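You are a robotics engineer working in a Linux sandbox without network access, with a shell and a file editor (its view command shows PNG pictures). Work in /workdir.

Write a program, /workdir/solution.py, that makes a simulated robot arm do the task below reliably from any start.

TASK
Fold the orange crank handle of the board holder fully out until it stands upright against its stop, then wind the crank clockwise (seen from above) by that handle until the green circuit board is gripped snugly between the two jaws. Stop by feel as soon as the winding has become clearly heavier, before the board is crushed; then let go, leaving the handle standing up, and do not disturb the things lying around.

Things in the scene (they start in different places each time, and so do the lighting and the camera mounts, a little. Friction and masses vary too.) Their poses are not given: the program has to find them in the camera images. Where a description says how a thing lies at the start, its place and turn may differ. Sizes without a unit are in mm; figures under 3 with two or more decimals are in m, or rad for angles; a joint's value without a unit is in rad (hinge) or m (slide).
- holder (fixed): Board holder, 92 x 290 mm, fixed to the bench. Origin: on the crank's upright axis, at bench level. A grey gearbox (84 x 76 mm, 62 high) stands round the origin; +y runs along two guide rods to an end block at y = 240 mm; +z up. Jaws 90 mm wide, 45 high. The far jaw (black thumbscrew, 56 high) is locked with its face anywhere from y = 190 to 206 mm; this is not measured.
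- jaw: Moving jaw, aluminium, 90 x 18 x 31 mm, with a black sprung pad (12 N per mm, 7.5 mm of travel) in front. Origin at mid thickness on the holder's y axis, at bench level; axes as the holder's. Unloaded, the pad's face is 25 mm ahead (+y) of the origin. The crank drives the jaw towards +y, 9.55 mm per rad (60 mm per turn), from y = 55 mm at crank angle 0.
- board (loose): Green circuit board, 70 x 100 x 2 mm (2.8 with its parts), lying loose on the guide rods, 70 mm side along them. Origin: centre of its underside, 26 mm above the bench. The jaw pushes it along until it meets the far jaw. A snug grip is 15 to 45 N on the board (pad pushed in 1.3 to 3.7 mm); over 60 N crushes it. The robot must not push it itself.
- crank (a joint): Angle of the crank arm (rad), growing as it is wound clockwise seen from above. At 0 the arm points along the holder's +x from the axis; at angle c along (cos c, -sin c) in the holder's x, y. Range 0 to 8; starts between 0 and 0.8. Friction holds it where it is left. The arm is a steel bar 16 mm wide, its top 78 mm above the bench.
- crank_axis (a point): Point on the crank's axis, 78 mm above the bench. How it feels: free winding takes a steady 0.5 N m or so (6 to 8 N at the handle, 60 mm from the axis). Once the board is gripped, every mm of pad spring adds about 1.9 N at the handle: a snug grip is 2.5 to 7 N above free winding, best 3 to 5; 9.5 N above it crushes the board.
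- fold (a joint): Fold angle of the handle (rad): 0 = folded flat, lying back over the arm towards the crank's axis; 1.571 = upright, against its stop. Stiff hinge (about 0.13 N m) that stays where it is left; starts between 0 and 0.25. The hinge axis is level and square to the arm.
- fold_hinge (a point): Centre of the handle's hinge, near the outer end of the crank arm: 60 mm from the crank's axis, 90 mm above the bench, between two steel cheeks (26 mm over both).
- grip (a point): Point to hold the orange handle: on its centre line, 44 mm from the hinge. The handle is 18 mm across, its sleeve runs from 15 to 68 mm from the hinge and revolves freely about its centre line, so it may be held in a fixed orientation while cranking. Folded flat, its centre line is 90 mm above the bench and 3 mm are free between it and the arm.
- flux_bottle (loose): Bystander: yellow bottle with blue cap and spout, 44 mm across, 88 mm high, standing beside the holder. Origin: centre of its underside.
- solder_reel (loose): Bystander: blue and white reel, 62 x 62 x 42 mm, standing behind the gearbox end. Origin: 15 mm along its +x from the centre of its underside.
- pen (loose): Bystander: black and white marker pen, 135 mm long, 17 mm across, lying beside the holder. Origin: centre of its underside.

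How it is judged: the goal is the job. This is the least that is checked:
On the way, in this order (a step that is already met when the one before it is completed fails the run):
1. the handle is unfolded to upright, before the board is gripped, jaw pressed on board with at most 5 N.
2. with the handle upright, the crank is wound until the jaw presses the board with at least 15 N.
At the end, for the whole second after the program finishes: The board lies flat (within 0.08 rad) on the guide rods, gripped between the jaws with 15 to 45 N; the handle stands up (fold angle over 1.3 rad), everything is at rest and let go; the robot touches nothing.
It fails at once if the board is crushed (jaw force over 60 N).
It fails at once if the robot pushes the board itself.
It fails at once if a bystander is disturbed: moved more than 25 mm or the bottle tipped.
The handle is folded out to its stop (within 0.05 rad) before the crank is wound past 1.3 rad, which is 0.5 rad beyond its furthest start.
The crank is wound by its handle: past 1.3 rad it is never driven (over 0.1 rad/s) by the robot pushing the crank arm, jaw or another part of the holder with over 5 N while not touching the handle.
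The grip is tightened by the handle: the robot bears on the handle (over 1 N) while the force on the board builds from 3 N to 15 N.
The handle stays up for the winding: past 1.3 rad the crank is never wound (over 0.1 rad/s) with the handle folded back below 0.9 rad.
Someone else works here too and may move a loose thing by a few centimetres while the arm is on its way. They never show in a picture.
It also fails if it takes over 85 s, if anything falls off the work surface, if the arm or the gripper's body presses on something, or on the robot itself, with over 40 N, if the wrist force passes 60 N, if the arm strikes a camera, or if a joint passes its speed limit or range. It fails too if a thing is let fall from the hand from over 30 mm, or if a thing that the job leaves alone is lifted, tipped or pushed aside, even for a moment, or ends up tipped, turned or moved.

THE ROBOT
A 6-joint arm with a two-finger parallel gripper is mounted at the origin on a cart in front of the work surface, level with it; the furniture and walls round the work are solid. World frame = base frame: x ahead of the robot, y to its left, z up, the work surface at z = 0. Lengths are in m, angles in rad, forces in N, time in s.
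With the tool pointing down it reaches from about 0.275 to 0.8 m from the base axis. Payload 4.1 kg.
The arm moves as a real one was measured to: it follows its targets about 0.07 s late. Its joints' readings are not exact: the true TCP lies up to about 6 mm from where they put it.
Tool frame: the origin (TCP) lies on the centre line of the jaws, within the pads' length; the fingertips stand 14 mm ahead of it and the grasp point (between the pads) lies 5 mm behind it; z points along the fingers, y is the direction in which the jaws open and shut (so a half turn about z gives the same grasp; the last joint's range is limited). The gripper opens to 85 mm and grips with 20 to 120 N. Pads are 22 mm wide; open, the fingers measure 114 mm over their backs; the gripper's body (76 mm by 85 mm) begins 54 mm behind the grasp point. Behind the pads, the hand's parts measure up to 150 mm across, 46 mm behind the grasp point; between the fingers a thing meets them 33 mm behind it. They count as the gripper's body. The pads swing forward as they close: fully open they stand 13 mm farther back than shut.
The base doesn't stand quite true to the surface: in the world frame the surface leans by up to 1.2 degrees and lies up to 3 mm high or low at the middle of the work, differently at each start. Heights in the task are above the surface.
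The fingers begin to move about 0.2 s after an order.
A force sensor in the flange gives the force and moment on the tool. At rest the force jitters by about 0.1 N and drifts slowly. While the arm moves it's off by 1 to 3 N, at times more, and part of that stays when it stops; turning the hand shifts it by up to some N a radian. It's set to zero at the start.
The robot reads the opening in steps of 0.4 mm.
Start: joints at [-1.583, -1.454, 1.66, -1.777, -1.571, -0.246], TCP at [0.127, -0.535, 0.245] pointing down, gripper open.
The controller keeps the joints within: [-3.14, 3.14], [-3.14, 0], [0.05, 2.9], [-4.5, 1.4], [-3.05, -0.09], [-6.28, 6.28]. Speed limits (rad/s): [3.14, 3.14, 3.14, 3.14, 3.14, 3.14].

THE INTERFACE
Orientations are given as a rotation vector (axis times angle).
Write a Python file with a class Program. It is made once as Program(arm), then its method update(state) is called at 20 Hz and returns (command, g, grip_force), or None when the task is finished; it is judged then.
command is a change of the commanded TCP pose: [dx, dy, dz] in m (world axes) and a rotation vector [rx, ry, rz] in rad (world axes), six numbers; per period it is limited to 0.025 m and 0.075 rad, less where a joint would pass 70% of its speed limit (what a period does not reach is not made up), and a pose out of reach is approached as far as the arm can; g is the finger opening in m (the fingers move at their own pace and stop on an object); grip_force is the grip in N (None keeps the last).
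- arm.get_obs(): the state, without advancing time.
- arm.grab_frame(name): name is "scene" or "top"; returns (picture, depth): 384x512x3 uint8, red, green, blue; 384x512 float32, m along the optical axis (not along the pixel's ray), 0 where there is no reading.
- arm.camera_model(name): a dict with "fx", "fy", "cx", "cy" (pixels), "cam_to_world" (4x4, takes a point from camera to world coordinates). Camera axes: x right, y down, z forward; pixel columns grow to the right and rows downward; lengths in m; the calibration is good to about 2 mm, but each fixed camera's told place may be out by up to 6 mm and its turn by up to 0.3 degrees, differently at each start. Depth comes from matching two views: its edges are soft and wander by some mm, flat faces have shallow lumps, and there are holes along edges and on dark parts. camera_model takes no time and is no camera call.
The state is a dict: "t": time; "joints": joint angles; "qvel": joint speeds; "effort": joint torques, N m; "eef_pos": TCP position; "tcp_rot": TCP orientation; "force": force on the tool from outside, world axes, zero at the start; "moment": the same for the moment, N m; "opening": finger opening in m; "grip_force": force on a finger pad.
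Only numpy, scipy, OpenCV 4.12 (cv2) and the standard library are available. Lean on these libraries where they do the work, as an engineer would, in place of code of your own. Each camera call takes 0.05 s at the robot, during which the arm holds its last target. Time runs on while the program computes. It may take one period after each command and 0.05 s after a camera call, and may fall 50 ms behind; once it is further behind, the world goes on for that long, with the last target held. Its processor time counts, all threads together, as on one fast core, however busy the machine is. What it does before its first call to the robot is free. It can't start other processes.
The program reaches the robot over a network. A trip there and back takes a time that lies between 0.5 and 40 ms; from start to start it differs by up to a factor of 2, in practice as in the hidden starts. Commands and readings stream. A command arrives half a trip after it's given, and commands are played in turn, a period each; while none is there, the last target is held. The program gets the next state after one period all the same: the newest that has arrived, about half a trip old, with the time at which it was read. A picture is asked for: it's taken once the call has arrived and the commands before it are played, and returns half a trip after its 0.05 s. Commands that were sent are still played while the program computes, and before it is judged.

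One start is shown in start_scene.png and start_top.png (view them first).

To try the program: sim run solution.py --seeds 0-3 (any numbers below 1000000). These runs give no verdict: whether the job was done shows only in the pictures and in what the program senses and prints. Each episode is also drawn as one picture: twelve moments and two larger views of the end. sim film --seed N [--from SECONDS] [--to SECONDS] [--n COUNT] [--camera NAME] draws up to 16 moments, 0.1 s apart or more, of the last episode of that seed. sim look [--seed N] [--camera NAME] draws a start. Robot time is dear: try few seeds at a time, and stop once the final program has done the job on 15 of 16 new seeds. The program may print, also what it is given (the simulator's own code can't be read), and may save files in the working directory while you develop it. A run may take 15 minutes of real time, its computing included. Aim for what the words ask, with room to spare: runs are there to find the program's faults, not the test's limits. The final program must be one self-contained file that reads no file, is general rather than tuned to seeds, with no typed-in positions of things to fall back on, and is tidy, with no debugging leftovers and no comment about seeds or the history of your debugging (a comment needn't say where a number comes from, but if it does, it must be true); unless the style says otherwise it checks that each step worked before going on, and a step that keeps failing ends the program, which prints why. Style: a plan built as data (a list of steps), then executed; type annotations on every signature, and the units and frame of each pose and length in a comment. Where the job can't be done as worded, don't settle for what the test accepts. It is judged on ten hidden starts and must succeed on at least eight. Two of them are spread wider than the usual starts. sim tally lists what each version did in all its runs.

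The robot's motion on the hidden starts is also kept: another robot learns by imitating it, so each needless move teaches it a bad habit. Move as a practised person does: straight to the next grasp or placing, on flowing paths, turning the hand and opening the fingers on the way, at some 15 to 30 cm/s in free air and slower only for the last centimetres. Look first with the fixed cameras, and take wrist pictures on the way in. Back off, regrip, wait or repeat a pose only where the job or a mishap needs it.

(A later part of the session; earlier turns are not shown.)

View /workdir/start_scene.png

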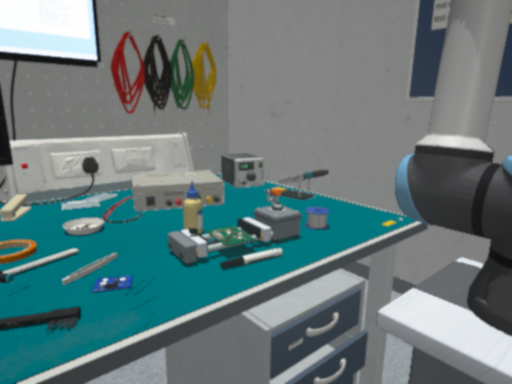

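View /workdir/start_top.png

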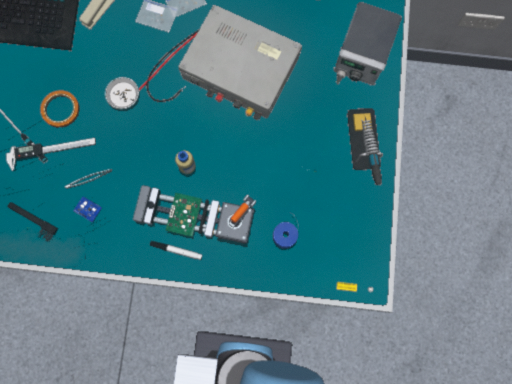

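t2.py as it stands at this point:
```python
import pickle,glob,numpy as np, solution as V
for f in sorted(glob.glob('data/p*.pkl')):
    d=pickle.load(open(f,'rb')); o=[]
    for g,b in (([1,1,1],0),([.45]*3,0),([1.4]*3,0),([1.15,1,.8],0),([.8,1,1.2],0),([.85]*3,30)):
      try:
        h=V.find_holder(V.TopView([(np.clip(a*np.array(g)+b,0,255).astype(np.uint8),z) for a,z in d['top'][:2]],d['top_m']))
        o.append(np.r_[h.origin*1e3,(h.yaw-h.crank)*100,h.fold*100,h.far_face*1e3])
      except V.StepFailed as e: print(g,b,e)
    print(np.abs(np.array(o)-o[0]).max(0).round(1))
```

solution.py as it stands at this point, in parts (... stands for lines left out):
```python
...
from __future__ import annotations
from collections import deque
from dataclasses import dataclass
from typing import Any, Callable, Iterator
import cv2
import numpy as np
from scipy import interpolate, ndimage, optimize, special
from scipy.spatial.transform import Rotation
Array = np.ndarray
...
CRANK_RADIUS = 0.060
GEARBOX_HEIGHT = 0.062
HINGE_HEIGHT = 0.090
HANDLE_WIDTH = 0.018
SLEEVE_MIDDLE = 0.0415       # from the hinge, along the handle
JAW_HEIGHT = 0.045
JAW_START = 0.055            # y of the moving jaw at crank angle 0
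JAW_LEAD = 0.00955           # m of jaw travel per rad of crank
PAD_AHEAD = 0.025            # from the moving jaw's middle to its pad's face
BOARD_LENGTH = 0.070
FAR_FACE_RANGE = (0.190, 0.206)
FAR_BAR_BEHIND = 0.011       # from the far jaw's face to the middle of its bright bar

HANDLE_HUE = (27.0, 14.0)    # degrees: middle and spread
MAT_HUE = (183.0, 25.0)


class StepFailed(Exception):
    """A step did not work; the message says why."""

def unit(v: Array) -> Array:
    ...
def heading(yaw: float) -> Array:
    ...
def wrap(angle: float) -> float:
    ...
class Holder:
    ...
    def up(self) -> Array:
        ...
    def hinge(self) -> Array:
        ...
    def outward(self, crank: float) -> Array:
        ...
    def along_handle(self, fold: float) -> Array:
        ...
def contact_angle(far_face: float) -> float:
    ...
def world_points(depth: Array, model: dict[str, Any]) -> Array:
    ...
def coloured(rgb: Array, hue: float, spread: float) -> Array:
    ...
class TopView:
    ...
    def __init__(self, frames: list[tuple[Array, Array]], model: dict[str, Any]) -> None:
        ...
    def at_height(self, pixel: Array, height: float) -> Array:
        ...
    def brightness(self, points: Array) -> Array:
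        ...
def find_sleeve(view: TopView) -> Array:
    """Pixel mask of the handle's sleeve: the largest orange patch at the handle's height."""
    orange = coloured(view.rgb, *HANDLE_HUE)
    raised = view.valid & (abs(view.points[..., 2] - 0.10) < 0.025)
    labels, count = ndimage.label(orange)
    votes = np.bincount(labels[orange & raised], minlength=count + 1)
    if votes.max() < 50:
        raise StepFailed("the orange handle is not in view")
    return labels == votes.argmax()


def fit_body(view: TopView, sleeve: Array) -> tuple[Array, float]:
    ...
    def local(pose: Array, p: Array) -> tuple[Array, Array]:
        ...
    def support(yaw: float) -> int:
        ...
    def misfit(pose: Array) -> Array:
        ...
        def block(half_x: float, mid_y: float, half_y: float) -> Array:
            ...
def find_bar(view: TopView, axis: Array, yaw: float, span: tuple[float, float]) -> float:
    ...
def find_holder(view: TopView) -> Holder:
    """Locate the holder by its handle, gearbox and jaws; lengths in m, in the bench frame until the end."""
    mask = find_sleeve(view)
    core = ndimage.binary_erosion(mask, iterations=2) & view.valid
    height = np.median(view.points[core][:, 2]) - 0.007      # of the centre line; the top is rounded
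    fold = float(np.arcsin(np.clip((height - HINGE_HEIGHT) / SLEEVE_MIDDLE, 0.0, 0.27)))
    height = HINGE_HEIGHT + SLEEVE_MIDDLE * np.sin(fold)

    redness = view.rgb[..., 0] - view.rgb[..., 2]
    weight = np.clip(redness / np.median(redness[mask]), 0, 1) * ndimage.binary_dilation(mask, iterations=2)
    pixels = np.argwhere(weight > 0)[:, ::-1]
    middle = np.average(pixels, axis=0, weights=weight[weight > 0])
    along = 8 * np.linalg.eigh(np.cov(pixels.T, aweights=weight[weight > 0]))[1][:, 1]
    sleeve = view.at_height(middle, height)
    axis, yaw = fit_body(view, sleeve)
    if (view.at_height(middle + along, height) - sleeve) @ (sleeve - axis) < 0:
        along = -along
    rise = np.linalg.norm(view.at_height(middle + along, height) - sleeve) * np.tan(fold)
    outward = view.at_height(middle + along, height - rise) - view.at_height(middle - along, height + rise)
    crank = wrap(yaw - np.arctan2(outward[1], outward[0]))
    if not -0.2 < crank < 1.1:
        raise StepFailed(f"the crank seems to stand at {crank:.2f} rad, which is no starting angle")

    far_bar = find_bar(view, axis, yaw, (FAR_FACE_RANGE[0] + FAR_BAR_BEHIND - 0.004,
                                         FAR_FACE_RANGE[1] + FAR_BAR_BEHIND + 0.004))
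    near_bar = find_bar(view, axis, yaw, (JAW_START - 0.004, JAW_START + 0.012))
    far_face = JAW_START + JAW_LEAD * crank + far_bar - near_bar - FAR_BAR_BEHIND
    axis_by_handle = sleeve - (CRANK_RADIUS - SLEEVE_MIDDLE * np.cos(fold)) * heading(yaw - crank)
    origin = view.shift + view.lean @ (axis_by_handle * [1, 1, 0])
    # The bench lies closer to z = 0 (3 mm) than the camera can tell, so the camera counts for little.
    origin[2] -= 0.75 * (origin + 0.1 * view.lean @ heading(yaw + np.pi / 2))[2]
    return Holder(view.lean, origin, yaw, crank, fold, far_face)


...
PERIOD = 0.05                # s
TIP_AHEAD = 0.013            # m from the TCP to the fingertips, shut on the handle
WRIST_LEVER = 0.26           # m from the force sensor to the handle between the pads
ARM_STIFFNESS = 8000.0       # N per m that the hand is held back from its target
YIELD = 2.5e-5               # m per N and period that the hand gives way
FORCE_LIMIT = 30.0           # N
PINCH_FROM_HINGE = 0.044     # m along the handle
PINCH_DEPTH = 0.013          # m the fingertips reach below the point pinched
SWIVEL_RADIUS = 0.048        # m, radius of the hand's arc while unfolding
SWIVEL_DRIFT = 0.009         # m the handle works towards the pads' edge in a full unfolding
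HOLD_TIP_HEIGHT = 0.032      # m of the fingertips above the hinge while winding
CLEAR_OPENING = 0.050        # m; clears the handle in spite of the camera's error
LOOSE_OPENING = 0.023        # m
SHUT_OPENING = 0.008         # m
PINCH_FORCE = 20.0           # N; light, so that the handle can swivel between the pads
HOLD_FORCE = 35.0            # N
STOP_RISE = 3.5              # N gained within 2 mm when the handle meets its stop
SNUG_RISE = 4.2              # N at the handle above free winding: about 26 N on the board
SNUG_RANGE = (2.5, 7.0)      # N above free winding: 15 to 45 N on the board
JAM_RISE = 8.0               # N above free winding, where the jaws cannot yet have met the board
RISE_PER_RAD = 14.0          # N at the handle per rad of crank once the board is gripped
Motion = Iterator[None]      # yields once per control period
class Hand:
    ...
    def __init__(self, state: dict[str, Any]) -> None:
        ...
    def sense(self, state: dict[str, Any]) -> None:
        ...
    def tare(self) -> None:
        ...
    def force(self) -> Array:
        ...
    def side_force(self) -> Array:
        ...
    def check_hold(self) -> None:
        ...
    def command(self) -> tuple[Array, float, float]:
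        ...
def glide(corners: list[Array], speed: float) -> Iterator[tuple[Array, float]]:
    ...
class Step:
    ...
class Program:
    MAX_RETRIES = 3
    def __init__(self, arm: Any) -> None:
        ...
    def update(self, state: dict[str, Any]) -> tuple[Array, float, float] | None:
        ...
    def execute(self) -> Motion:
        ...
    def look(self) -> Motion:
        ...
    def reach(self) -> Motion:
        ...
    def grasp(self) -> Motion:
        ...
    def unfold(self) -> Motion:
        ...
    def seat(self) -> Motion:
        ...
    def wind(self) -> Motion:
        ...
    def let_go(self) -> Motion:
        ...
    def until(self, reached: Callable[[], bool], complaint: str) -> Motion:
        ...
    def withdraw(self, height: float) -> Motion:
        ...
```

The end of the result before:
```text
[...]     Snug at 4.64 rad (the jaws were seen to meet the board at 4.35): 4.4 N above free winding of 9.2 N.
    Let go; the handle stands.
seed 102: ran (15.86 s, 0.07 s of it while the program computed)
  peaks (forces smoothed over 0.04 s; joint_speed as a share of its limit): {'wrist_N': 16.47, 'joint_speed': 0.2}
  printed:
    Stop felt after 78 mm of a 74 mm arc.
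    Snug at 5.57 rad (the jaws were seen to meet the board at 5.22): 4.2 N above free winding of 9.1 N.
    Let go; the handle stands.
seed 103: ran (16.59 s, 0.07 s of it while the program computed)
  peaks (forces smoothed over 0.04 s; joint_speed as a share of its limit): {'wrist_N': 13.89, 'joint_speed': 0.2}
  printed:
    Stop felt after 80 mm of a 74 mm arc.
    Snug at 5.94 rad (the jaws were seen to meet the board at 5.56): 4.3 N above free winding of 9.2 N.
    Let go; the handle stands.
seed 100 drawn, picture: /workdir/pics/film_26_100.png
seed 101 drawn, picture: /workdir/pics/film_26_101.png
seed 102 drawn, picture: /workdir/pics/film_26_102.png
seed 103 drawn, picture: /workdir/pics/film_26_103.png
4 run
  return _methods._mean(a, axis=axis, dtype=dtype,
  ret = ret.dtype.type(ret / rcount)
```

```bash
cd /workdir; cat > t3.py <<'E'
import pickle,glob,numpy as np, cv2, solution as V
from scipy import ndimage
for f in sorted(glob.glob('data/p*.pkl')):
    d=pickle.load(open(f,'rb')); m0=V.find_sleeve(V.TopView(d['top'][:2],d['top_m'])); 
    for g in ([1,1,1],[1.4]*3,[.8,1,1.2]):
        v=V.TopView([(np.clip(a*np.array(g),0,255).astype(np.uint8),z) for a,z in d['top'][:2]],d['top_m'])
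        m=V.find_sleeve(v); hsv=cv2.cvtColor(v.rgb/255,cv2.COLOR_RGB2HSV)[m0]
        print(g,m.sum(),(m&m0).sum(),np.percentile(hsv[:,0],[10,50,90]).round(),np.percentile(hsv[:,1],[10,50]).round(2),(ndimage.binary_erosion(m,iterations=2)).sum())
E
python3 t3.py
```

View /workdir/pics/film_26_103.png

```text
[1, 1, 1] 151 151 [21. 27. 29.] [0.68 0.9 ] 63
[1.4, 1.4, 1.4] 144 144 [22. 35. 40.] [0.66 0.87] 30
[0.8, 1, 1.2] 137 137 [26. 35. 37.] [0.52 0.85] 51
[1, 1, 1] 150 150 [21. 28. 31.] [0.66 0.91] 70
[1.4, 1.4, 1.4] 81 81 [23. 36. 43.] [0.63 0.89] 3
[0.8, 1, 1.2] 132 132 [26. 35. 39.] [0.49 0.87] 56
[1, 1, 1] 150 150 [19. 26. 28.] [0.67 0.9 ] 57
[1.4, 1.4, 1.4] 148 148 [21. 33. 37.] [0.66 0.88] 48
[0.8, 1, 1.2] 136 136 [23. 33. 35.] [0.51 0.85] 45
[1, 1, 1] 153 153 [22. 29. 32.] [0.67 0.87] 66
[1.4, 1.4, 1.4] 57 57 [25. 39. 46.] [0.65 0.82] 0
[0.8, 1, 1.2] 137 137 [26. 36. 40.] [0.51 0.8 ] 45
[1, 1, 1] 143 143 [21. 29. 32.] [0.65 0.91] 63
[1.4, 1.4, 1.4] 120 120 [22. 36. 41.] [0.64 0.89] 0
[0.8, 1, 1.2] 124 124 [25. 36. 40.] [0.47 0.86] 45
[1, 1, 1] 149 149 [20. 27. 32.] [0.64 0.86] 69
[1.4, 1.4, 1.4] 127 127 [20. 34. 41.] [0.64 0.83] 3
[0.8, 1, 1.2] 111 111 [22. 35. 42.] [0.46 0.79] 0
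[1, 1, 1] 139 139 [21. 28. 34.] [0.63 0.75] 65
[1.4, 1.4, 1.4] 139 139 [21. 31. 39.] [0.62 0.73] 65
[0.8, 1, 1.2] 81 81 [24. 36. 45.] [0.44 0.63] 0
[1, 1, 1] 159 159 [22. 29. 32.] [0.65 0.87] 67
[1.4, 1.4, 1.4] 157 157 [22. 33. 39.] [0.66 0.86] 44
[0.8, 1, 1.2] 127 127 [27. 36. 41.] [0.48 0.81] 6
```

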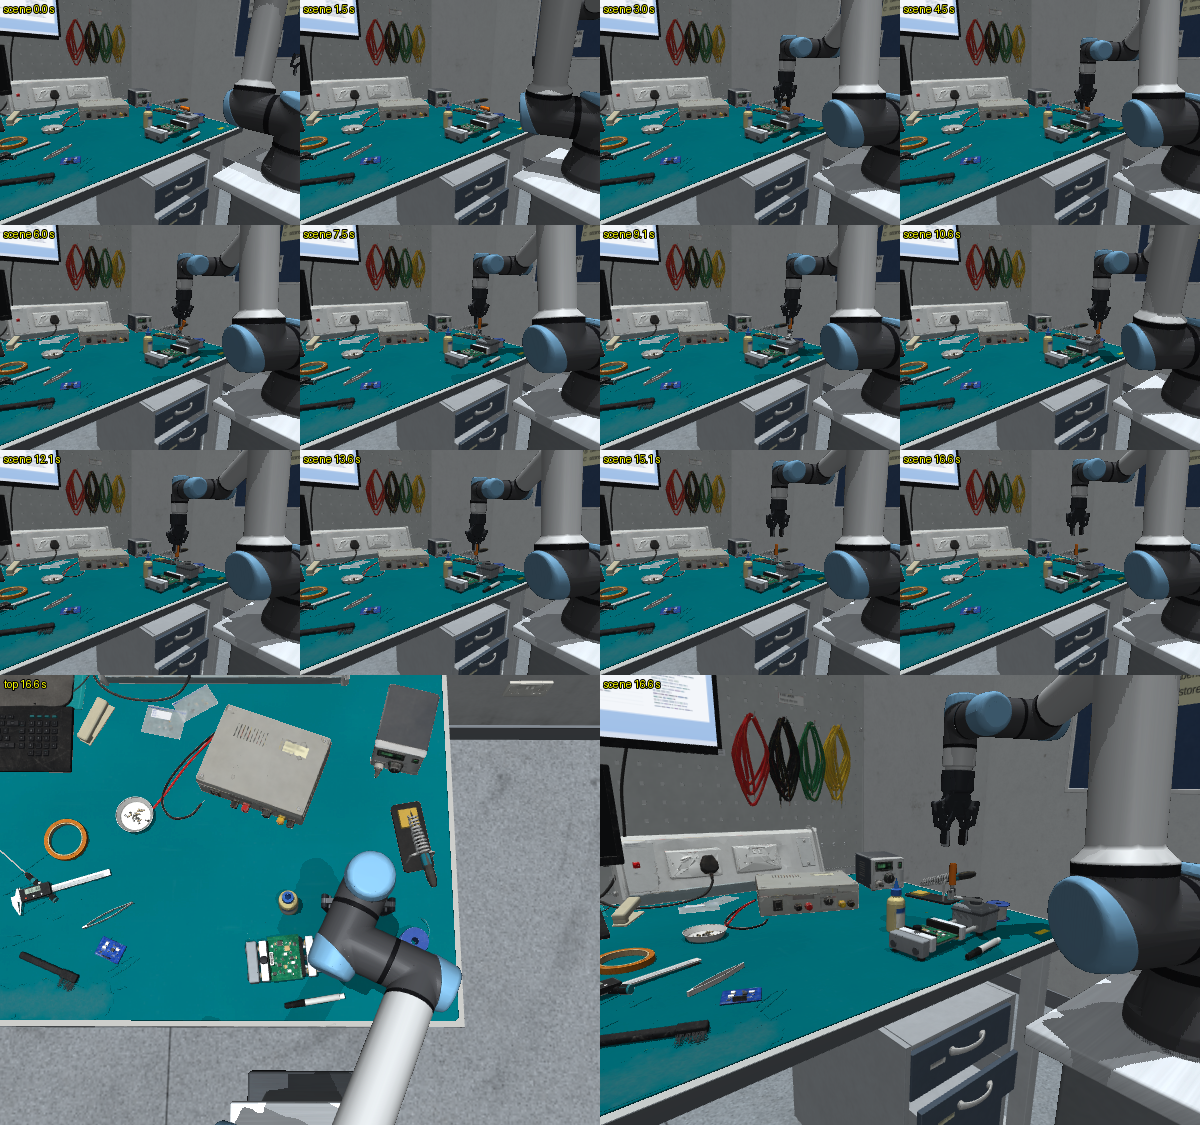

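```bash
cd /workdir; python3 - <<'E'
s=open('solution.py').read()
def rep(a,b):
    global s
    assert s.count(a)==1,a
    s=s.replace(a,b)
rep("HANDLE_HUE = (27.0, 14.0)    # degrees: middle and spread","HANDLE_HUE = (32.0, 20.0)    # degrees: middle and spread; bright light turns the orange yellowish")
rep("- 0.10) < 0.025)","- 0.102) < 0.022)")
rep("    core = ndimage.binary_erosion(mask, iterations=2) & view.valid\n","    inset = ndimage.distance_transform_cdt(mask, metric=\"taxicab\") * view.valid    # pixels from the edge\n    core = inset >= min(3, inset.max())\n")
open('solution.py','w').write(s)
E
python3 t2.py; cat solution.py
```

```text
[0.3 0.2 0.  1.5 1.5 1.1]
[0.5 0.4 0.  0.9 1.6 0.2]
[0.4 0.1 0.  0.5 0.4 0.5]
[0.4 0.6 0.  0.9 0.9 0.3]
[0.4 0.4 0.  1.3 1.4 0.3]
[0.2 0.4 0.  2.  0.4 0.2]
[0.3 0.2 0.  0.8 1.5 0.6]
[0.2 0.4 0.  0.7 0.7 0.1]
"""Fold out the board holder's crank handle and wind it until the board is snug.

Units are m, rad, N and s throughout. Frames:
  world   the robot's base frame.
  bench   the world frame leaned so that the bench top is its plane z = 0.
  holder  origin on the crank's axis at bench level, +y along the guide rods, +z up.
"""
from __future__ import annotations

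from collections import deque
from dataclasses import dataclass
from typing import Any, Callable, Iterator

import cv2
import numpy as np
from scipy import interpolate, ndimage, optimize, special
from scipy.spatial.transform import Rotation

Array = np.ndarray

# The holder (m; heights above the bench, y in the holder frame).
CRANK_RADIUS = 0.060
GEARBOX_HEIGHT = 0.062
HINGE_HEIGHT = 0.090
HANDLE_WIDTH = 0.018
SLEEVE_MIDDLE = 0.0415       # from the hinge, along the handle
JAW_HEIGHT = 0.045
JAW_START = 0.055            # y of the moving jaw at crank angle 0
JAW_LEAD = 0.00955           # m of jaw travel per rad of crank
PAD_AHEAD = 0.025            # from the moving jaw's middle to its pad's face
BOARD_LENGTH = 0.070
FAR_FACE_RANGE = (0.190, 0.206)
FAR_BAR_BEHIND = 0.011       # from the far jaw's face to the middle of its bright bar

HANDLE_HUE = (32.0, 20.0)    # degrees: middle and spread; bright light turns the orange yellowish
MAT_HUE = (183.0, 25.0)


class StepFailed(Exception):
    """A step did not work; the message says why."""


def unit(v: Array) -> Array:
    return v / np.linalg.norm(v)


def heading(yaw: float) -> Array:
    """Level unit vector at `yaw` (rad, anticlockwise from +x)."""
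    return np.array([np.cos(yaw), np.sin(yaw), 0.0])


def wrap(angle: float) -> float:
    return (angle + np.pi) % (2 * np.pi) - np.pi


# ---------------------------------------------------------------- seeing

@dataclass
class Holder:
    """The holder as the top camera saw it, kept up to date as the hand works."""
    lean: Array          # 3x3, turns bench axes into world axes
    origin: Array        # m, world: the crank's axis at bench level
    yaw: float           # rad, bench: heading of the holder's +x
    crank: float         # rad, crank angle
    fold: float          # rad, fold angle
    far_face: float      # m, holder y of the far jaw's face

    @property
    def up(self) -> Array:
        """Unit vector, world: the bench's normal."""
        return self.lean[:, 2]

    @property
    def hinge(self) -> Array:
        """m, world: centre of the handle's hinge."""
        return self.origin + CRANK_RADIUS * self.outward(self.crank) + HINGE_HEIGHT * self.up

    def outward(self, crank: float) -> Array:
        """Unit vector, world: along the crank arm at angle `crank` (rad)."""
        return self.lean @ heading(self.yaw - crank)

    def along_handle(self, fold: float) -> Array:
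        """Unit vector, world: from the hinge along the handle at angle `fold` (rad)."""
        return np.sin(fold) * self.up - np.cos(fold) * self.outward(self.crank)


def contact_angle(far_face: float) -> float:
    """Crank angle (rad) at which the board meets a far jaw whose face is at `far_face` (m, holder y)."""
    return (far_face - BOARD_LENGTH - PAD_AHEAD - JAW_START) / JAW_LEAD


def world_points(depth: Array, model: dict[str, Any]) -> Array:
    """Point (m, world) for each pixel of a depth picture (m)."""
    row, col = np.indices(depth.shape)
    rays = np.dstack([(col - model["cx"]) / model["fx"], (row - model["cy"]) / model["fy"],
                      np.ones(depth.shape)])
    pose = np.asarray(model["cam_to_world"])
    return pose[:3, 3] + (rays * depth[..., None]) @ pose[:3, :3].T


def coloured(rgb: Array, hue: float, spread: float) -> Array:
    """Mask of the strongly coloured pixels within `spread` of `hue` (degrees)."""
    h, s, v = cv2.split(cv2.cvtColor(rgb.astype(np.float32) / 255, cv2.COLOR_RGB2HSV))
    return (abs(h - hue) < spread) & (s > 0.5) & (v > 0.15)


class TopView:
    """Averaged pictures of the top camera, with a point for each pixel in the bench frame."""

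    def __init__(self, frames: list[tuple[Array, Array]], model: dict[str, Any]) -> None:
        self.model = model
        self.rgb = np.mean([rgb for rgb, _ in frames], axis=0, dtype=np.float32)
        depths = np.array([depth for _, depth in frames])
        readings = (depths > 0).sum(axis=0)
        self.valid = readings > 0
        world = world_points(depths.sum(axis=0) / np.maximum(readings, 1), model)
        pose = np.asarray(model["cam_to_world"])

        mat = coloured(self.rgb, *MAT_HUE) & self.valid & (abs(world[..., 2]) < 0.04)
        on_mat = world[cv2.erode(mat.astype(np.uint8), np.ones((5, 5), np.uint8)) > 0][::5]
        if len(on_mat) < 500:
            raise StepFailed("the bench mat is not in view")
        middle = on_mat.mean(axis=0)
        normal = np.linalg.eigh(np.cov(on_mat.T))[1][:, 0]
        self.lean = Rotation.align_vectors([normal * np.sign(normal[2])], [[0, 0, 1]])[0].as_matrix()
        self.shift = self.lean[:, 2] * (middle @ self.lean[:, 2])   # m, world: bench frame's origin
        self.axes = self.lean.T @ pose[:3, :3]                      # camera axes, bench frame
        self.eye = (pose[:3, 3] - self.shift) @ self.lean           # m, bench
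        self.points = (world - self.shift) @ self.lean              # m, bench

    def at_height(self, pixel: Array, height: float) -> Array:
        """Point (m, bench) at `height` that is seen at `pixel` (column, row)."""
        m = self.model
        ray = self.axes @ [(pixel[0] - m["cx"]) / m["fx"], (pixel[1] - m["cy"]) / m["fy"], 1.0]
        return self.eye + ray * (height - self.eye[2]) / ray[2]

    def brightness(self, points: Array) -> Array:
        """Grey level seen at `points` (m, bench; rows x columns x 3)."""
        m, p = self.model, (points - self.eye) @ self.axes
        pixels = p[..., :2] / p[..., 2:] * [m["fx"], m["fy"]] + [m["cx"], m["cy"]]
        return cv2.remap(self.rgb, pixels.astype(np.float32), None, cv2.INTER_CUBIC).min(axis=2)


def find_sleeve(view: TopView) -> Array:
    """Pixel mask of the handle's sleeve: the largest orange patch at the handle's height."""
    orange = coloured(view.rgb, *HANDLE_HUE)
    raised = view.valid & (abs(view.points[..., 2] - 0.102) < 0.022)
    labels, count = ndimage.label(orange)
    votes = np.bincount(labels[orange & raised], minlength=count + 1)
    if votes.max() < 50:
        raise StepFailed("the orange handle is not in view")
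    return labels == votes.argmax()


def fit_body(view: TopView, sleeve: Array) -> tuple[Array, float]:
    """Crank axis (m, bench) and yaw (rad) that match the holder's blocks to the depth picture.

    `sleeve` is the middle of the handle's sleeve (m, bench).
    """
    points = view.points[view.valid]
    points = points[np.linalg.norm(points[:, :2] - sleeve[:2], axis=1) < 0.32]
    reach = np.linalg.norm(points[:, :2] - sleeve[:2], axis=1)
    lid = points[(reach < 0.08) & (abs(points[:, 2] - GEARBOX_HEIGHT) < 0.007), :2]
    if len(lid) < 200:
        raise StepFailed("no gearbox is seen under the handle")
    centre = np.array(cv2.minAreaRect(lid.astype(np.float32))[0])

    def local(pose: Array, p: Array) -> tuple[Array, Array]:
        """Holder x and y (m) of points `p` (m, bench), for a holder at `pose` (x, y, yaw; bench)."""
        offset, (c, s, _) = p[:, :2] - pose[:2], heading(pose[2])
        return offset @ [c, s], offset @ [-s, c]

    def support(yaw: float) -> int:
        """How many points lie where the jaws and the end block would be at `yaw` (rad)."""
        x, y = local(np.array([*centre, yaw]), jaw_high)
        return np.sum((abs(x) < 0.046) & ((abs(y - 0.06) < 0.015) | (abs(y - 0.226) < 0.026)))

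    jaw_high = points[abs(points[:, 2] - JAW_HEIGHT) < 0.008]
    pose = np.array([*centre, max(np.arange(-np.pi, np.pi, 0.03), key=support)])
    x, y = local(pose, points)
    used = (abs(x) < 0.06) & ((abs(y + 0.01) < 0.045) | (abs(y - 0.25) < 0.017)) & (points[:, 2] < 0.072)
    points = points[used]

    def misfit(pose: Array) -> Array:
        """Height errors (m) of the soft-edged gearbox and end block."""
        x, y = local(pose, points)

        def block(half_x: float, mid_y: float, half_y: float) -> Array:
            return (special.expit((half_x - abs(x)) / 0.0015)
                    * special.expit((half_y - abs(y - mid_y)) / 0.0015))

        gearbox, end_block = block(0.042, 0.0, 0.038), block(0.046, 0.236, 0.016)
        return GEARBOX_HEIGHT * gearbox + JAW_HEIGHT * end_block - points[:, 2]

    fit = optimize.least_squares(misfit, pose, loss="soft_l1", f_scale=0.004,
                                 x_scale=[1, 1, 5], xtol=1e-4, max_nfev=20)
    if np.median(abs(fit.fun)) > 0.008:
        raise StepFailed("what stands under the handle is not shaped like the holder")
    return np.array([*fit.x[:2], 0.0]), fit.x[2]


def find_bar(view: TopView, axis: Array, yaw: float, span: tuple[float, float]) -> float:
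    """Holder y (m), within `span`, of the middle of a jaw's bright top."""
    step = 0.00025
    ys = np.arange(span[0] - 0.015, span[1] + 0.015, step)
    side = np.r_[0.013:0.022:0.001, 0.037:0.042:0.001]     # m, holder x: clear of rods and thumbscrew
    xs = np.r_[-side, side]
    grid = (axis + [0, 0, JAW_HEIGHT] + xs[:, None, None] * heading(yaw)
            + ys[None, :, None] * heading(yaw + np.pi / 2))
    profile = view.brightness(grid).mean(axis=0)
    rise = np.gradient(ndimage.gaussian_filter1d(profile, 4))
    half = round(0.009 / step)
    score = np.roll(rise, half) - np.roll(rise, -half)
    inside = (ys >= span[0]) & (ys <= span[1])
    return ys[inside][score[inside].argmax()]


def find_holder(view: TopView) -> Holder:
    """Locate the holder by its handle, gearbox and jaws; lengths in m, in the bench frame until the end."""
    mask = find_sleeve(view)
    inset = ndimage.distance_transform_cdt(mask, metric="taxicab") * view.valid    # pixels from the edge
    core = inset >= min(3, inset.max())
    height = np.median(view.points[core][:, 2]) - 0.007      # of the centre line; the top is rounded
    fold = float(np.arcsin(np.clip((height - HINGE_HEIGHT) / SLEEVE_MIDDLE, 0.0, 0.27)))
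    height = HINGE_HEIGHT + SLEEVE_MIDDLE * np.sin(fold)

    redness = view.rgb[..., 0] - view.rgb[..., 2]
    weight = np.clip(redness / np.median(redness[mask]), 0, 1) * ndimage.binary_dilation(mask, iterations=2)
    pixels = np.argwhere(weight > 0)[:, ::-1]
    middle = np.average(pixels, axis=0, weights=weight[weight > 0])
    along = 8 * np.linalg.eigh(np.cov(pixels.T, aweights=weight[weight > 0]))[1][:, 1]
    sleeve = view.at_height(middle, height)
    axis, yaw = fit_body(view, sleeve)
    if (view.at_height(middle + along, height) - sleeve) @ (sleeve - axis) < 0:
        along = -along
    rise = np.linalg.norm(view.at_height(middle + along, height) - sleeve) * np.tan(fold)
    outward = view.at_height(middle + along, height - rise) - view.at_height(middle - along, height + rise)
    crank = wrap(yaw - np.arctan2(outward[1], outward[0]))
    if not -0.2 < crank < 1.1:
        raise StepFailed(f"the crank seems to stand at {crank:.2f} rad, which is no starting angle")

    far_bar = find_bar(view, axis, yaw, (FAR_FACE_RANGE[0] + FAR_BAR_BEHIND - 0.004,
                                         FAR_FACE_RANGE[1] + FAR_BAR_BEHIND + 0.004))
    near_bar = find_bar(view, axis, yaw, (JAW_START - 0.004, JAW_START + 0.012))
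    far_face = JAW_START + JAW_LEAD * crank + far_bar - near_bar - FAR_BAR_BEHIND
    axis_by_handle = sleeve - (CRANK_RADIUS - SLEEVE_MIDDLE * np.cos(fold)) * heading(yaw - crank)
    origin = view.shift + view.lean @ (axis_by_handle * [1, 1, 0])
    # The bench lies closer to z = 0 (3 mm) than the camera can tell, so the camera counts for little.
    origin[2] -= 0.75 * (origin + 0.1 * view.lean @ heading(yaw + np.pi / 2))[2]
    return Holder(view.lean, origin, yaw, crank, fold, far_face)


# ---------------------------------------------------------------- moving

PERIOD = 0.05                # s
TIP_AHEAD = 0.013            # m from the TCP to the fingertips, shut on the handle
WRIST_LEVER = 0.26           # m from the force sensor to the handle between the pads
ARM_STIFFNESS = 8000.0       # N per m that the hand is held back from its target
YIELD = 2.5e-5               # m per N and period that the hand gives way
FORCE_LIMIT = 30.0           # N

PINCH_FROM_HINGE = 0.044     # m along the handle
PINCH_DEPTH = 0.013          # m the fingertips reach below the point pinched
SWIVEL_RADIUS = 0.048        # m, radius of the hand's arc while unfolding
SWIVEL_DRIFT = 0.009         # m the handle works towards the pads' edge in a full unfolding
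HOLD_TIP_HEIGHT = 0.032      # m of the fingertips above the hinge while winding
CLEAR_OPENING = 0.050        # m; clears the handle in spite of the camera's error
LOOSE_OPENING = 0.023        # m
SHUT_OPENING = 0.008         # m
PINCH_FORCE = 20.0           # N; light, so that the handle can swivel between the pads
HOLD_FORCE = 35.0            # N

STOP_RISE = 3.5              # N gained within 2 mm when the handle meets its stop
SNUG_RISE = 4.2              # N at the handle above free winding: about 26 N on the board
SNUG_RANGE = (2.5, 7.0)      # N above free winding: 15 to 45 N on the board
JAM_RISE = 8.0               # N above free winding, where the jaws cannot yet have met the board
RISE_PER_RAD = 14.0          # N at the handle per rad of crank once the board is gripped

Motion = Iterator[None]      # yields once per control period


class Hand:
    """The gripper's target and what it senses."""

    def __init__(self, state: dict[str, Any]) -> None:
        self.state = state
        self.pos = np.array(state["eef_pos"])               # m, world: TCP target
        self.rot = Rotation.from_rotvec(state["tcp_rot"])   # world: TCP target
        self.opening = float(state["opening"])              # m, target
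        self.grip = PINCH_FORCE                              # N
        self._sent = (self.pos.copy(), self.rot)
        self._recent: deque[Array] = deque(maxlen=4)        # force (N) and moment (N m), world
        self._zero = np.zeros(6)

    def sense(self, state: dict[str, Any]) -> None:
        self.state = state
        self._recent.append(np.r_[state["force"], state["moment"]])

    def tare(self) -> None:
        self._zero = np.mean(self._recent, axis=0)

    @property
    def force(self) -> Array:
        """N, world: force on the hand."""
        return (self._recent[-1] - self._zero)[:3]

    @property
    def side_force(self) -> Array:
        """N, world: force across the fingers, from the wrist moment, which is the steadier reading."""
        moment = (self._recent[-1] - self._zero)[3:]
        return np.cross(moment, self.rot.apply([0, 0, 1])) / WRIST_LEVER

    def check_hold(self) -> None:
        if self.state["opening"] < HANDLE_WIDTH - 0.003:
            raise StepFailed("the handle slipped out of the fingers")
        if np.linalg.norm(self.force) > FORCE_LIMIT:
            raise StepFailed("the handle resists too much")

    def command(self) -> tuple[Array, float, float]:
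        """Change of target since the last call (m and rad, world), opening (m) and grip (N)."""
        pos, rot = self._sent
        self._sent = (self.pos.copy(), self.rot)
        return np.r_[self.pos - pos, (self.rot * rot.inv()).as_rotvec()], self.opening, self.grip


def glide(corners: list[Array], speed: float) -> Iterator[tuple[Array, float]]:
    """Point (m) and share of the way for each period, along the Bezier curve of `corners` (m).

    Cruises at `speed` (m/s), starts smoothly and slows down for the last centimetres.
    """
    curve = interpolate.BPoly(np.array(corners)[:, None, :], [0, 1])(np.linspace(0, 1, 200))
    way = np.r_[0, np.cumsum(np.linalg.norm(np.diff(curve, axis=0), axis=1))]
    done, now = 0.0, 0.0
    while done < way[-1]:
        now = min(speed, now + 0.8 * PERIOD, np.sqrt(2 * 0.25 * (way[-1] - done)))
        done = min(way[-1], done + now * PERIOD)
        yield np.array([np.interp(done, way, axis) for axis in curve.T]), done / way[-1]


@dataclass(frozen=True)
class Step:
    name: str
    action: Callable[[], Motion]
    retry_from: str | None = None    # step to go back to after a failure; None ends the program


class Program:
    MAX_RETRIES = 3

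    def __init__(self, arm: Any) -> None:
        self.arm = arm
        self.hand = Hand(arm.get_obs())
        self.holder: Holder
        self.grip_shift = np.zeros(3)    # m, world: correction to the grip point after a bad grasp
        self.drift = 0.0                 # m the handle lies inward of the pads' middle
        self.plan = [
            Step("look", self.look, retry_from="look"),
            Step("reach", self.reach, retry_from="reach"),
            Step("grasp", self.grasp, retry_from="reach"),
            Step("unfold", self.unfold, retry_from="reach"),
            Step("seat", self.seat, retry_from="reach"),
            Step("wind", self.wind),     # not repeated: it takes the feel of free winding to stop safely
            Step("let go", self.let_go),
        ]
        self.run = self.execute()

    def update(self, state: dict[str, Any]) -> tuple[Array, float, float] | None:
        self.hand.sense(state)
        try:
            next(self.run)
        except StopIteration:
            return None
        return self.hand.command()

    def execute(self) -> Motion:
        names = [step.name for step in self.plan]
        index, retries = 0, 0
        while index < len(self.plan):
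            step = self.plan[index]
            try:
                yield from step.action()
                index += 1
            except StepFailed as failure:
                print(f"{step.name}: {failure}")
                if step.name not in ("look", "let go"):
                    self.hand.pos = np.array(self.hand.state["eef_pos"])    # stops pushing at once
                    yield from self.withdraw(0.035)
                retries += 1
                if step.retry_from is None or retries > self.MAX_RETRIES:
                    print(f"Giving up at step '{step.name}'.")
                    return
                index = names.index(step.retry_from)

    def look(self) -> Motion:
        frames = [self.arm.grab_frame("top") for _ in range(2)]
        self.holder = find_holder(TopView(frames, self.arm.camera_model("top")))
        yield from ()

    def reach(self) -> Motion:
        """Sweep to the handle and come down astride it, jaws along the hinge's axis."""
        hand, holder = self.hand, self.holder
        up, outward = holder.up, holder.outward(holder.crank)
        goal = (holder.hinge + PINCH_FROM_HINGE * holder.along_handle(holder.fold)
                + (TIP_AHEAD - PINCH_DEPTH) * up + self.grip_shift)      # m, world
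        x_axis = outward * np.sign(outward @ hand.rot.apply([1, 0, 0]))
        start_rot = hand.rot
        turn = (Rotation.from_matrix(np.c_[x_axis, np.cross(x_axis, up), -up]) * start_rot.inv()).as_rotvec()
        drop = (hand.pos - goal) @ up                # m
        corners = [hand.pos, (hand.pos + goal + drop * up) / 2, goal + 0.9 * drop * up,
                   goal + 0.65 * drop * up, goal]
        hand.opening, hand.grip = CLEAR_OPENING, PINCH_FORCE
        for hand.pos, share in glide(corners, 0.28):
            part = min(1.0, share / 0.85)
            hand.rot = Rotation.from_rotvec(turn * part * part * (3 - 2 * part)) * start_rot
            if (hand.pos - goal) @ up > 0.045 or share < 0.1:
                hand.tare()
            elif hand.force @ up > 10.0:
                self.grip_shift += 0.006 * up
                raise StepFailed("a finger landed on something")
            yield

    def grasp(self) -> Motion:
        """Close gently; the finger that touches first draws the hand onto the handle's centre line."""
        hand, holder = self.hand, self.holder
        across = np.cross(holder.up, holder.outward(holder.crank))
        closing, start, settled = 0.0012, hand.pos, 0     # m per period; m, world; periods
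        for tick in range(70):
            hand.opening = max(SHUT_OPENING, hand.opening - closing)
            opening = hand.state["opening"]
            if tick <= 6:    # the fingers have hardly begun to move
                hand.tare()
            push = hand.side_force @ across
            follow = np.sign(push) * closing / 2 if abs(push) > 1.5 and opening > HANDLE_WIDTH + 0.004 else 0
            held = hand.state["grip_force"] > 0.75 * PINCH_FORCE
            if tick > 6:
                hand.pos = hand.pos + across * (YIELD * push + (0 if held else follow))
            settled = settled + 1 if held and abs(push) < 4.0 else 0
            if settled >= 2 or opening < HANDLE_WIDTH - 0.004:
                break
            yield
        holder.origin = holder.origin + hand.pos - start
        if opening < HANDLE_WIDTH - 0.003:
            self.grip_shift -= 0.008 * holder.up
            raise StepFailed("the fingers closed above the handle")
        if opening > HANDLE_WIDTH + 0.002:
            self.grip_shift += 0.005 * holder.up
            raise StepFailed("the fingers closed on something wider than the handle")
        hand.opening = SHUT_OPENING

    def unfold(self) -> Motion:
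        """Carry the handle round its hinge, letting it swivel in the pads, until the stop is felt."""
        hand, holder = self.hand, self.holder
        outward = holder.outward(holder.crank)
        across = np.cross(holder.up, outward)
        arc = SWIVEL_RADIUS * (np.pi / 2 - holder.fold)    # m
        self.drift = min(SWIVEL_DRIFT, arc / 2)
        to_go, speed = arc, 0.0                            # m along the arc; m/s
        history: list[tuple[float, float]] = []            # (m to go, N of resistance)
        while to_go > -0.028:
            hand.check_hold()
            resistance = -hand.side_force @ outward
            if holder.fold > 1.1 and to_go < arc - 0.005:
                history.append((to_go, resistance))
                lowest = min(force for place, force in history if place < to_go + 0.002)
                if resistance > lowest + STOP_RISE:
                    print(f"Stop felt after {1000 * (arc - to_go):.0f} mm of a {1000 * arc:.0f} mm arc.")
                    holder.fold = np.pi / 2
                    return
            speed = min(speed + 0.01, np.interp(to_go, [0.006, 0.022], [0.012, 0.050]))
            along = holder.along_handle(holder.fold)
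            give = along * (hand.force @ along) + across * (hand.side_force @ across)
            hand.pos = hand.pos + speed * PERIOD * np.cross(across, along) + YIELD * give
            to_go -= speed * PERIOD
            holder.fold = np.pi / 2 - max(0.0, to_go) / SWIVEL_RADIUS
            yield
        raise StepFailed("the handle's stop was not felt")

    def seat(self) -> Motion:
        """Swivelling leaves the handle on the pads' edge: ease the grip, centre it and hold it firmly."""
        hand, holder = self.hand, self.holder
        up, outward = holder.up, holder.outward(holder.crank)
        hand.pos = hand.pos + outward * ((hand.state["eef_pos"] - hand.pos) @ outward - 0.0005)
        rise = HOLD_TIP_HEIGHT + TIP_AHEAD - (hand.pos - holder.hinge) @ up      # m
        goal = hand.pos - self.drift * outward + rise * up                       # m, world
        holder.origin = holder.origin + outward * ((goal - holder.hinge) @ outward)
        hand.opening = LOOSE_OPENING
        yield from self.until(lambda: hand.state["grip_force"] < 3.0, "the fingers did not loosen")
        for tick, (hand.pos, _) in enumerate(glide([hand.pos, goal], 0.06)):
            if tick == 2:    # the fingers follow 0.2 s later, as the hand arrives
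                hand.opening, hand.grip = SHUT_OPENING, HOLD_FORCE
            yield
        hand.opening, hand.grip = SHUT_OPENING, HOLD_FORCE
        yield from self.until(lambda: hand.state["grip_force"] > PINCH_FORCE, "the fingers did not grip")
        hand.check_hold()

    def wind(self) -> Motion:
        """Carry the handle round the crank's axis until the winding is SNUG_RISE heavier."""
        hand, holder = self.hand, self.holder
        up = holder.up
        centre = hand.pos - CRANK_RADIUS * holder.outward(holder.crank)   # m, world: of the TCP's circle
        earliest, latest = (contact_angle(face) for face in FAR_FACE_RANGE)   # rad
        expected = contact_angle(holder.far_face)    # rad; only tells where to slow down
        start, rate = holder.crank, 0.0              # rad; rad/s
        history: list[tuple[float, float]] = []      # (rad of crank, N of resistance)
        while holder.crank < latest + 0.6:
            hand.check_hold()
            spoke = hand.state["eef_pos"] - centre
            outward = unit(spoke - up * (spoke @ up))
            forward = np.cross(outward, up)
            lead = float(np.arcsin(holder.outward(holder.crank) @ forward))   # rad, target ahead of hand
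            angle, resistance = holder.crank - lead, -hand.side_force @ forward
            free = resistance                        # N, the lightest winding of late
            if angle > start + 0.4:
                history.append((angle, resistance))
                recent = [force for place, force in history if place > angle - 0.6]
                free = ndimage.median_filter(recent, 3, mode="nearest").min()
            rise = resistance - free
            if rise > JAM_RISE and angle < earliest - 0.3:
                raise StepFailed("the crank jams before the jaws can have met the board")
            gripping = rise > 1.5 and angle >= earliest - 0.3
            run_on = lead - resistance / (ARM_STIFFNESS * CRANK_RADIUS)       # rad, if the target stops now
            if gripping and rise + RISE_PER_RAD * run_on > SNUG_RISE:
                for _ in range(3):    # the arm catches up with its target
                    yield
                rise = -hand.side_force @ forward - free
                if rise > SNUG_RANGE[1]:
                    raise StepFailed(f"the board is gripped too hard ({rise:.1f} N above free winding)")
                if rise > SNUG_RANGE[0]:
                    print(f"Snug at {holder.crank:.2f} rad (the jaws were seen to meet the board at "
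                          f"{expected:.2f}): {rise:.1f} N above free winding of {free:.1f} N.")
                    return
                continue
            cruise = np.interp(expected - holder.crank, [0.3, 0.9], [0.45, 1.5])
            rate = min(rate + 0.2, 0.2 if gripping else cruise)
            holder.crank += rate * PERIOD
            # Giving way keeps the hand on the crank's true circle, leaning 2 N on the handle's stop.
            centre = centre + YIELD * (outward * (hand.side_force @ outward + 2.0) + up * (hand.force @ up))
            hand.pos = centre + CRANK_RADIUS * holder.outward(holder.crank)
            yield
        raise StepFailed("the winding never became heavier")

    def let_go(self) -> Motion:
        """Lift clear, and see that the handle has stayed up."""
        holder = self.holder
        yield from self.withdraw(0.07)
        rgb, depth = self.arm.grab_frame("scene")
        seen = world_points(depth, self.arm.camera_model("scene"))[coloured(rgb, *HANDLE_HUE) & (depth > 0)]
        tip = holder.hinge + 0.06 * holder.up        # m, world
        if np.sum(np.linalg.norm(seen - tip, axis=1) < 0.03) < 5:
            raise StepFailed("the handle is not seen standing up")
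        print("Let go; the handle stands.")

    def until(self, reached: Callable[[], bool], complaint: str) -> Motion:
        """Hold still until `reached`, for a second at most."""
        for _ in range(round(1.0 / PERIOD)):
            if reached():
                return
            yield
        raise StepFailed(complaint)

    def withdraw(self, height: float) -> Motion:
        """Open the fingers, easing off the handle meanwhile, and rise by `height` (m)."""
        hand, up = self.hand, self.holder.up
        hand.opening = CLEAR_OPENING
        for _ in range(30):
            if hand.state["opening"] > HANDLE_WIDTH + 0.010:
                break
            hand.pos = hand.pos + YIELD * hand.side_force
            yield
        for hand.pos, _ in glide([hand.pos, hand.pos + height * up], 0.2):
            yield
```

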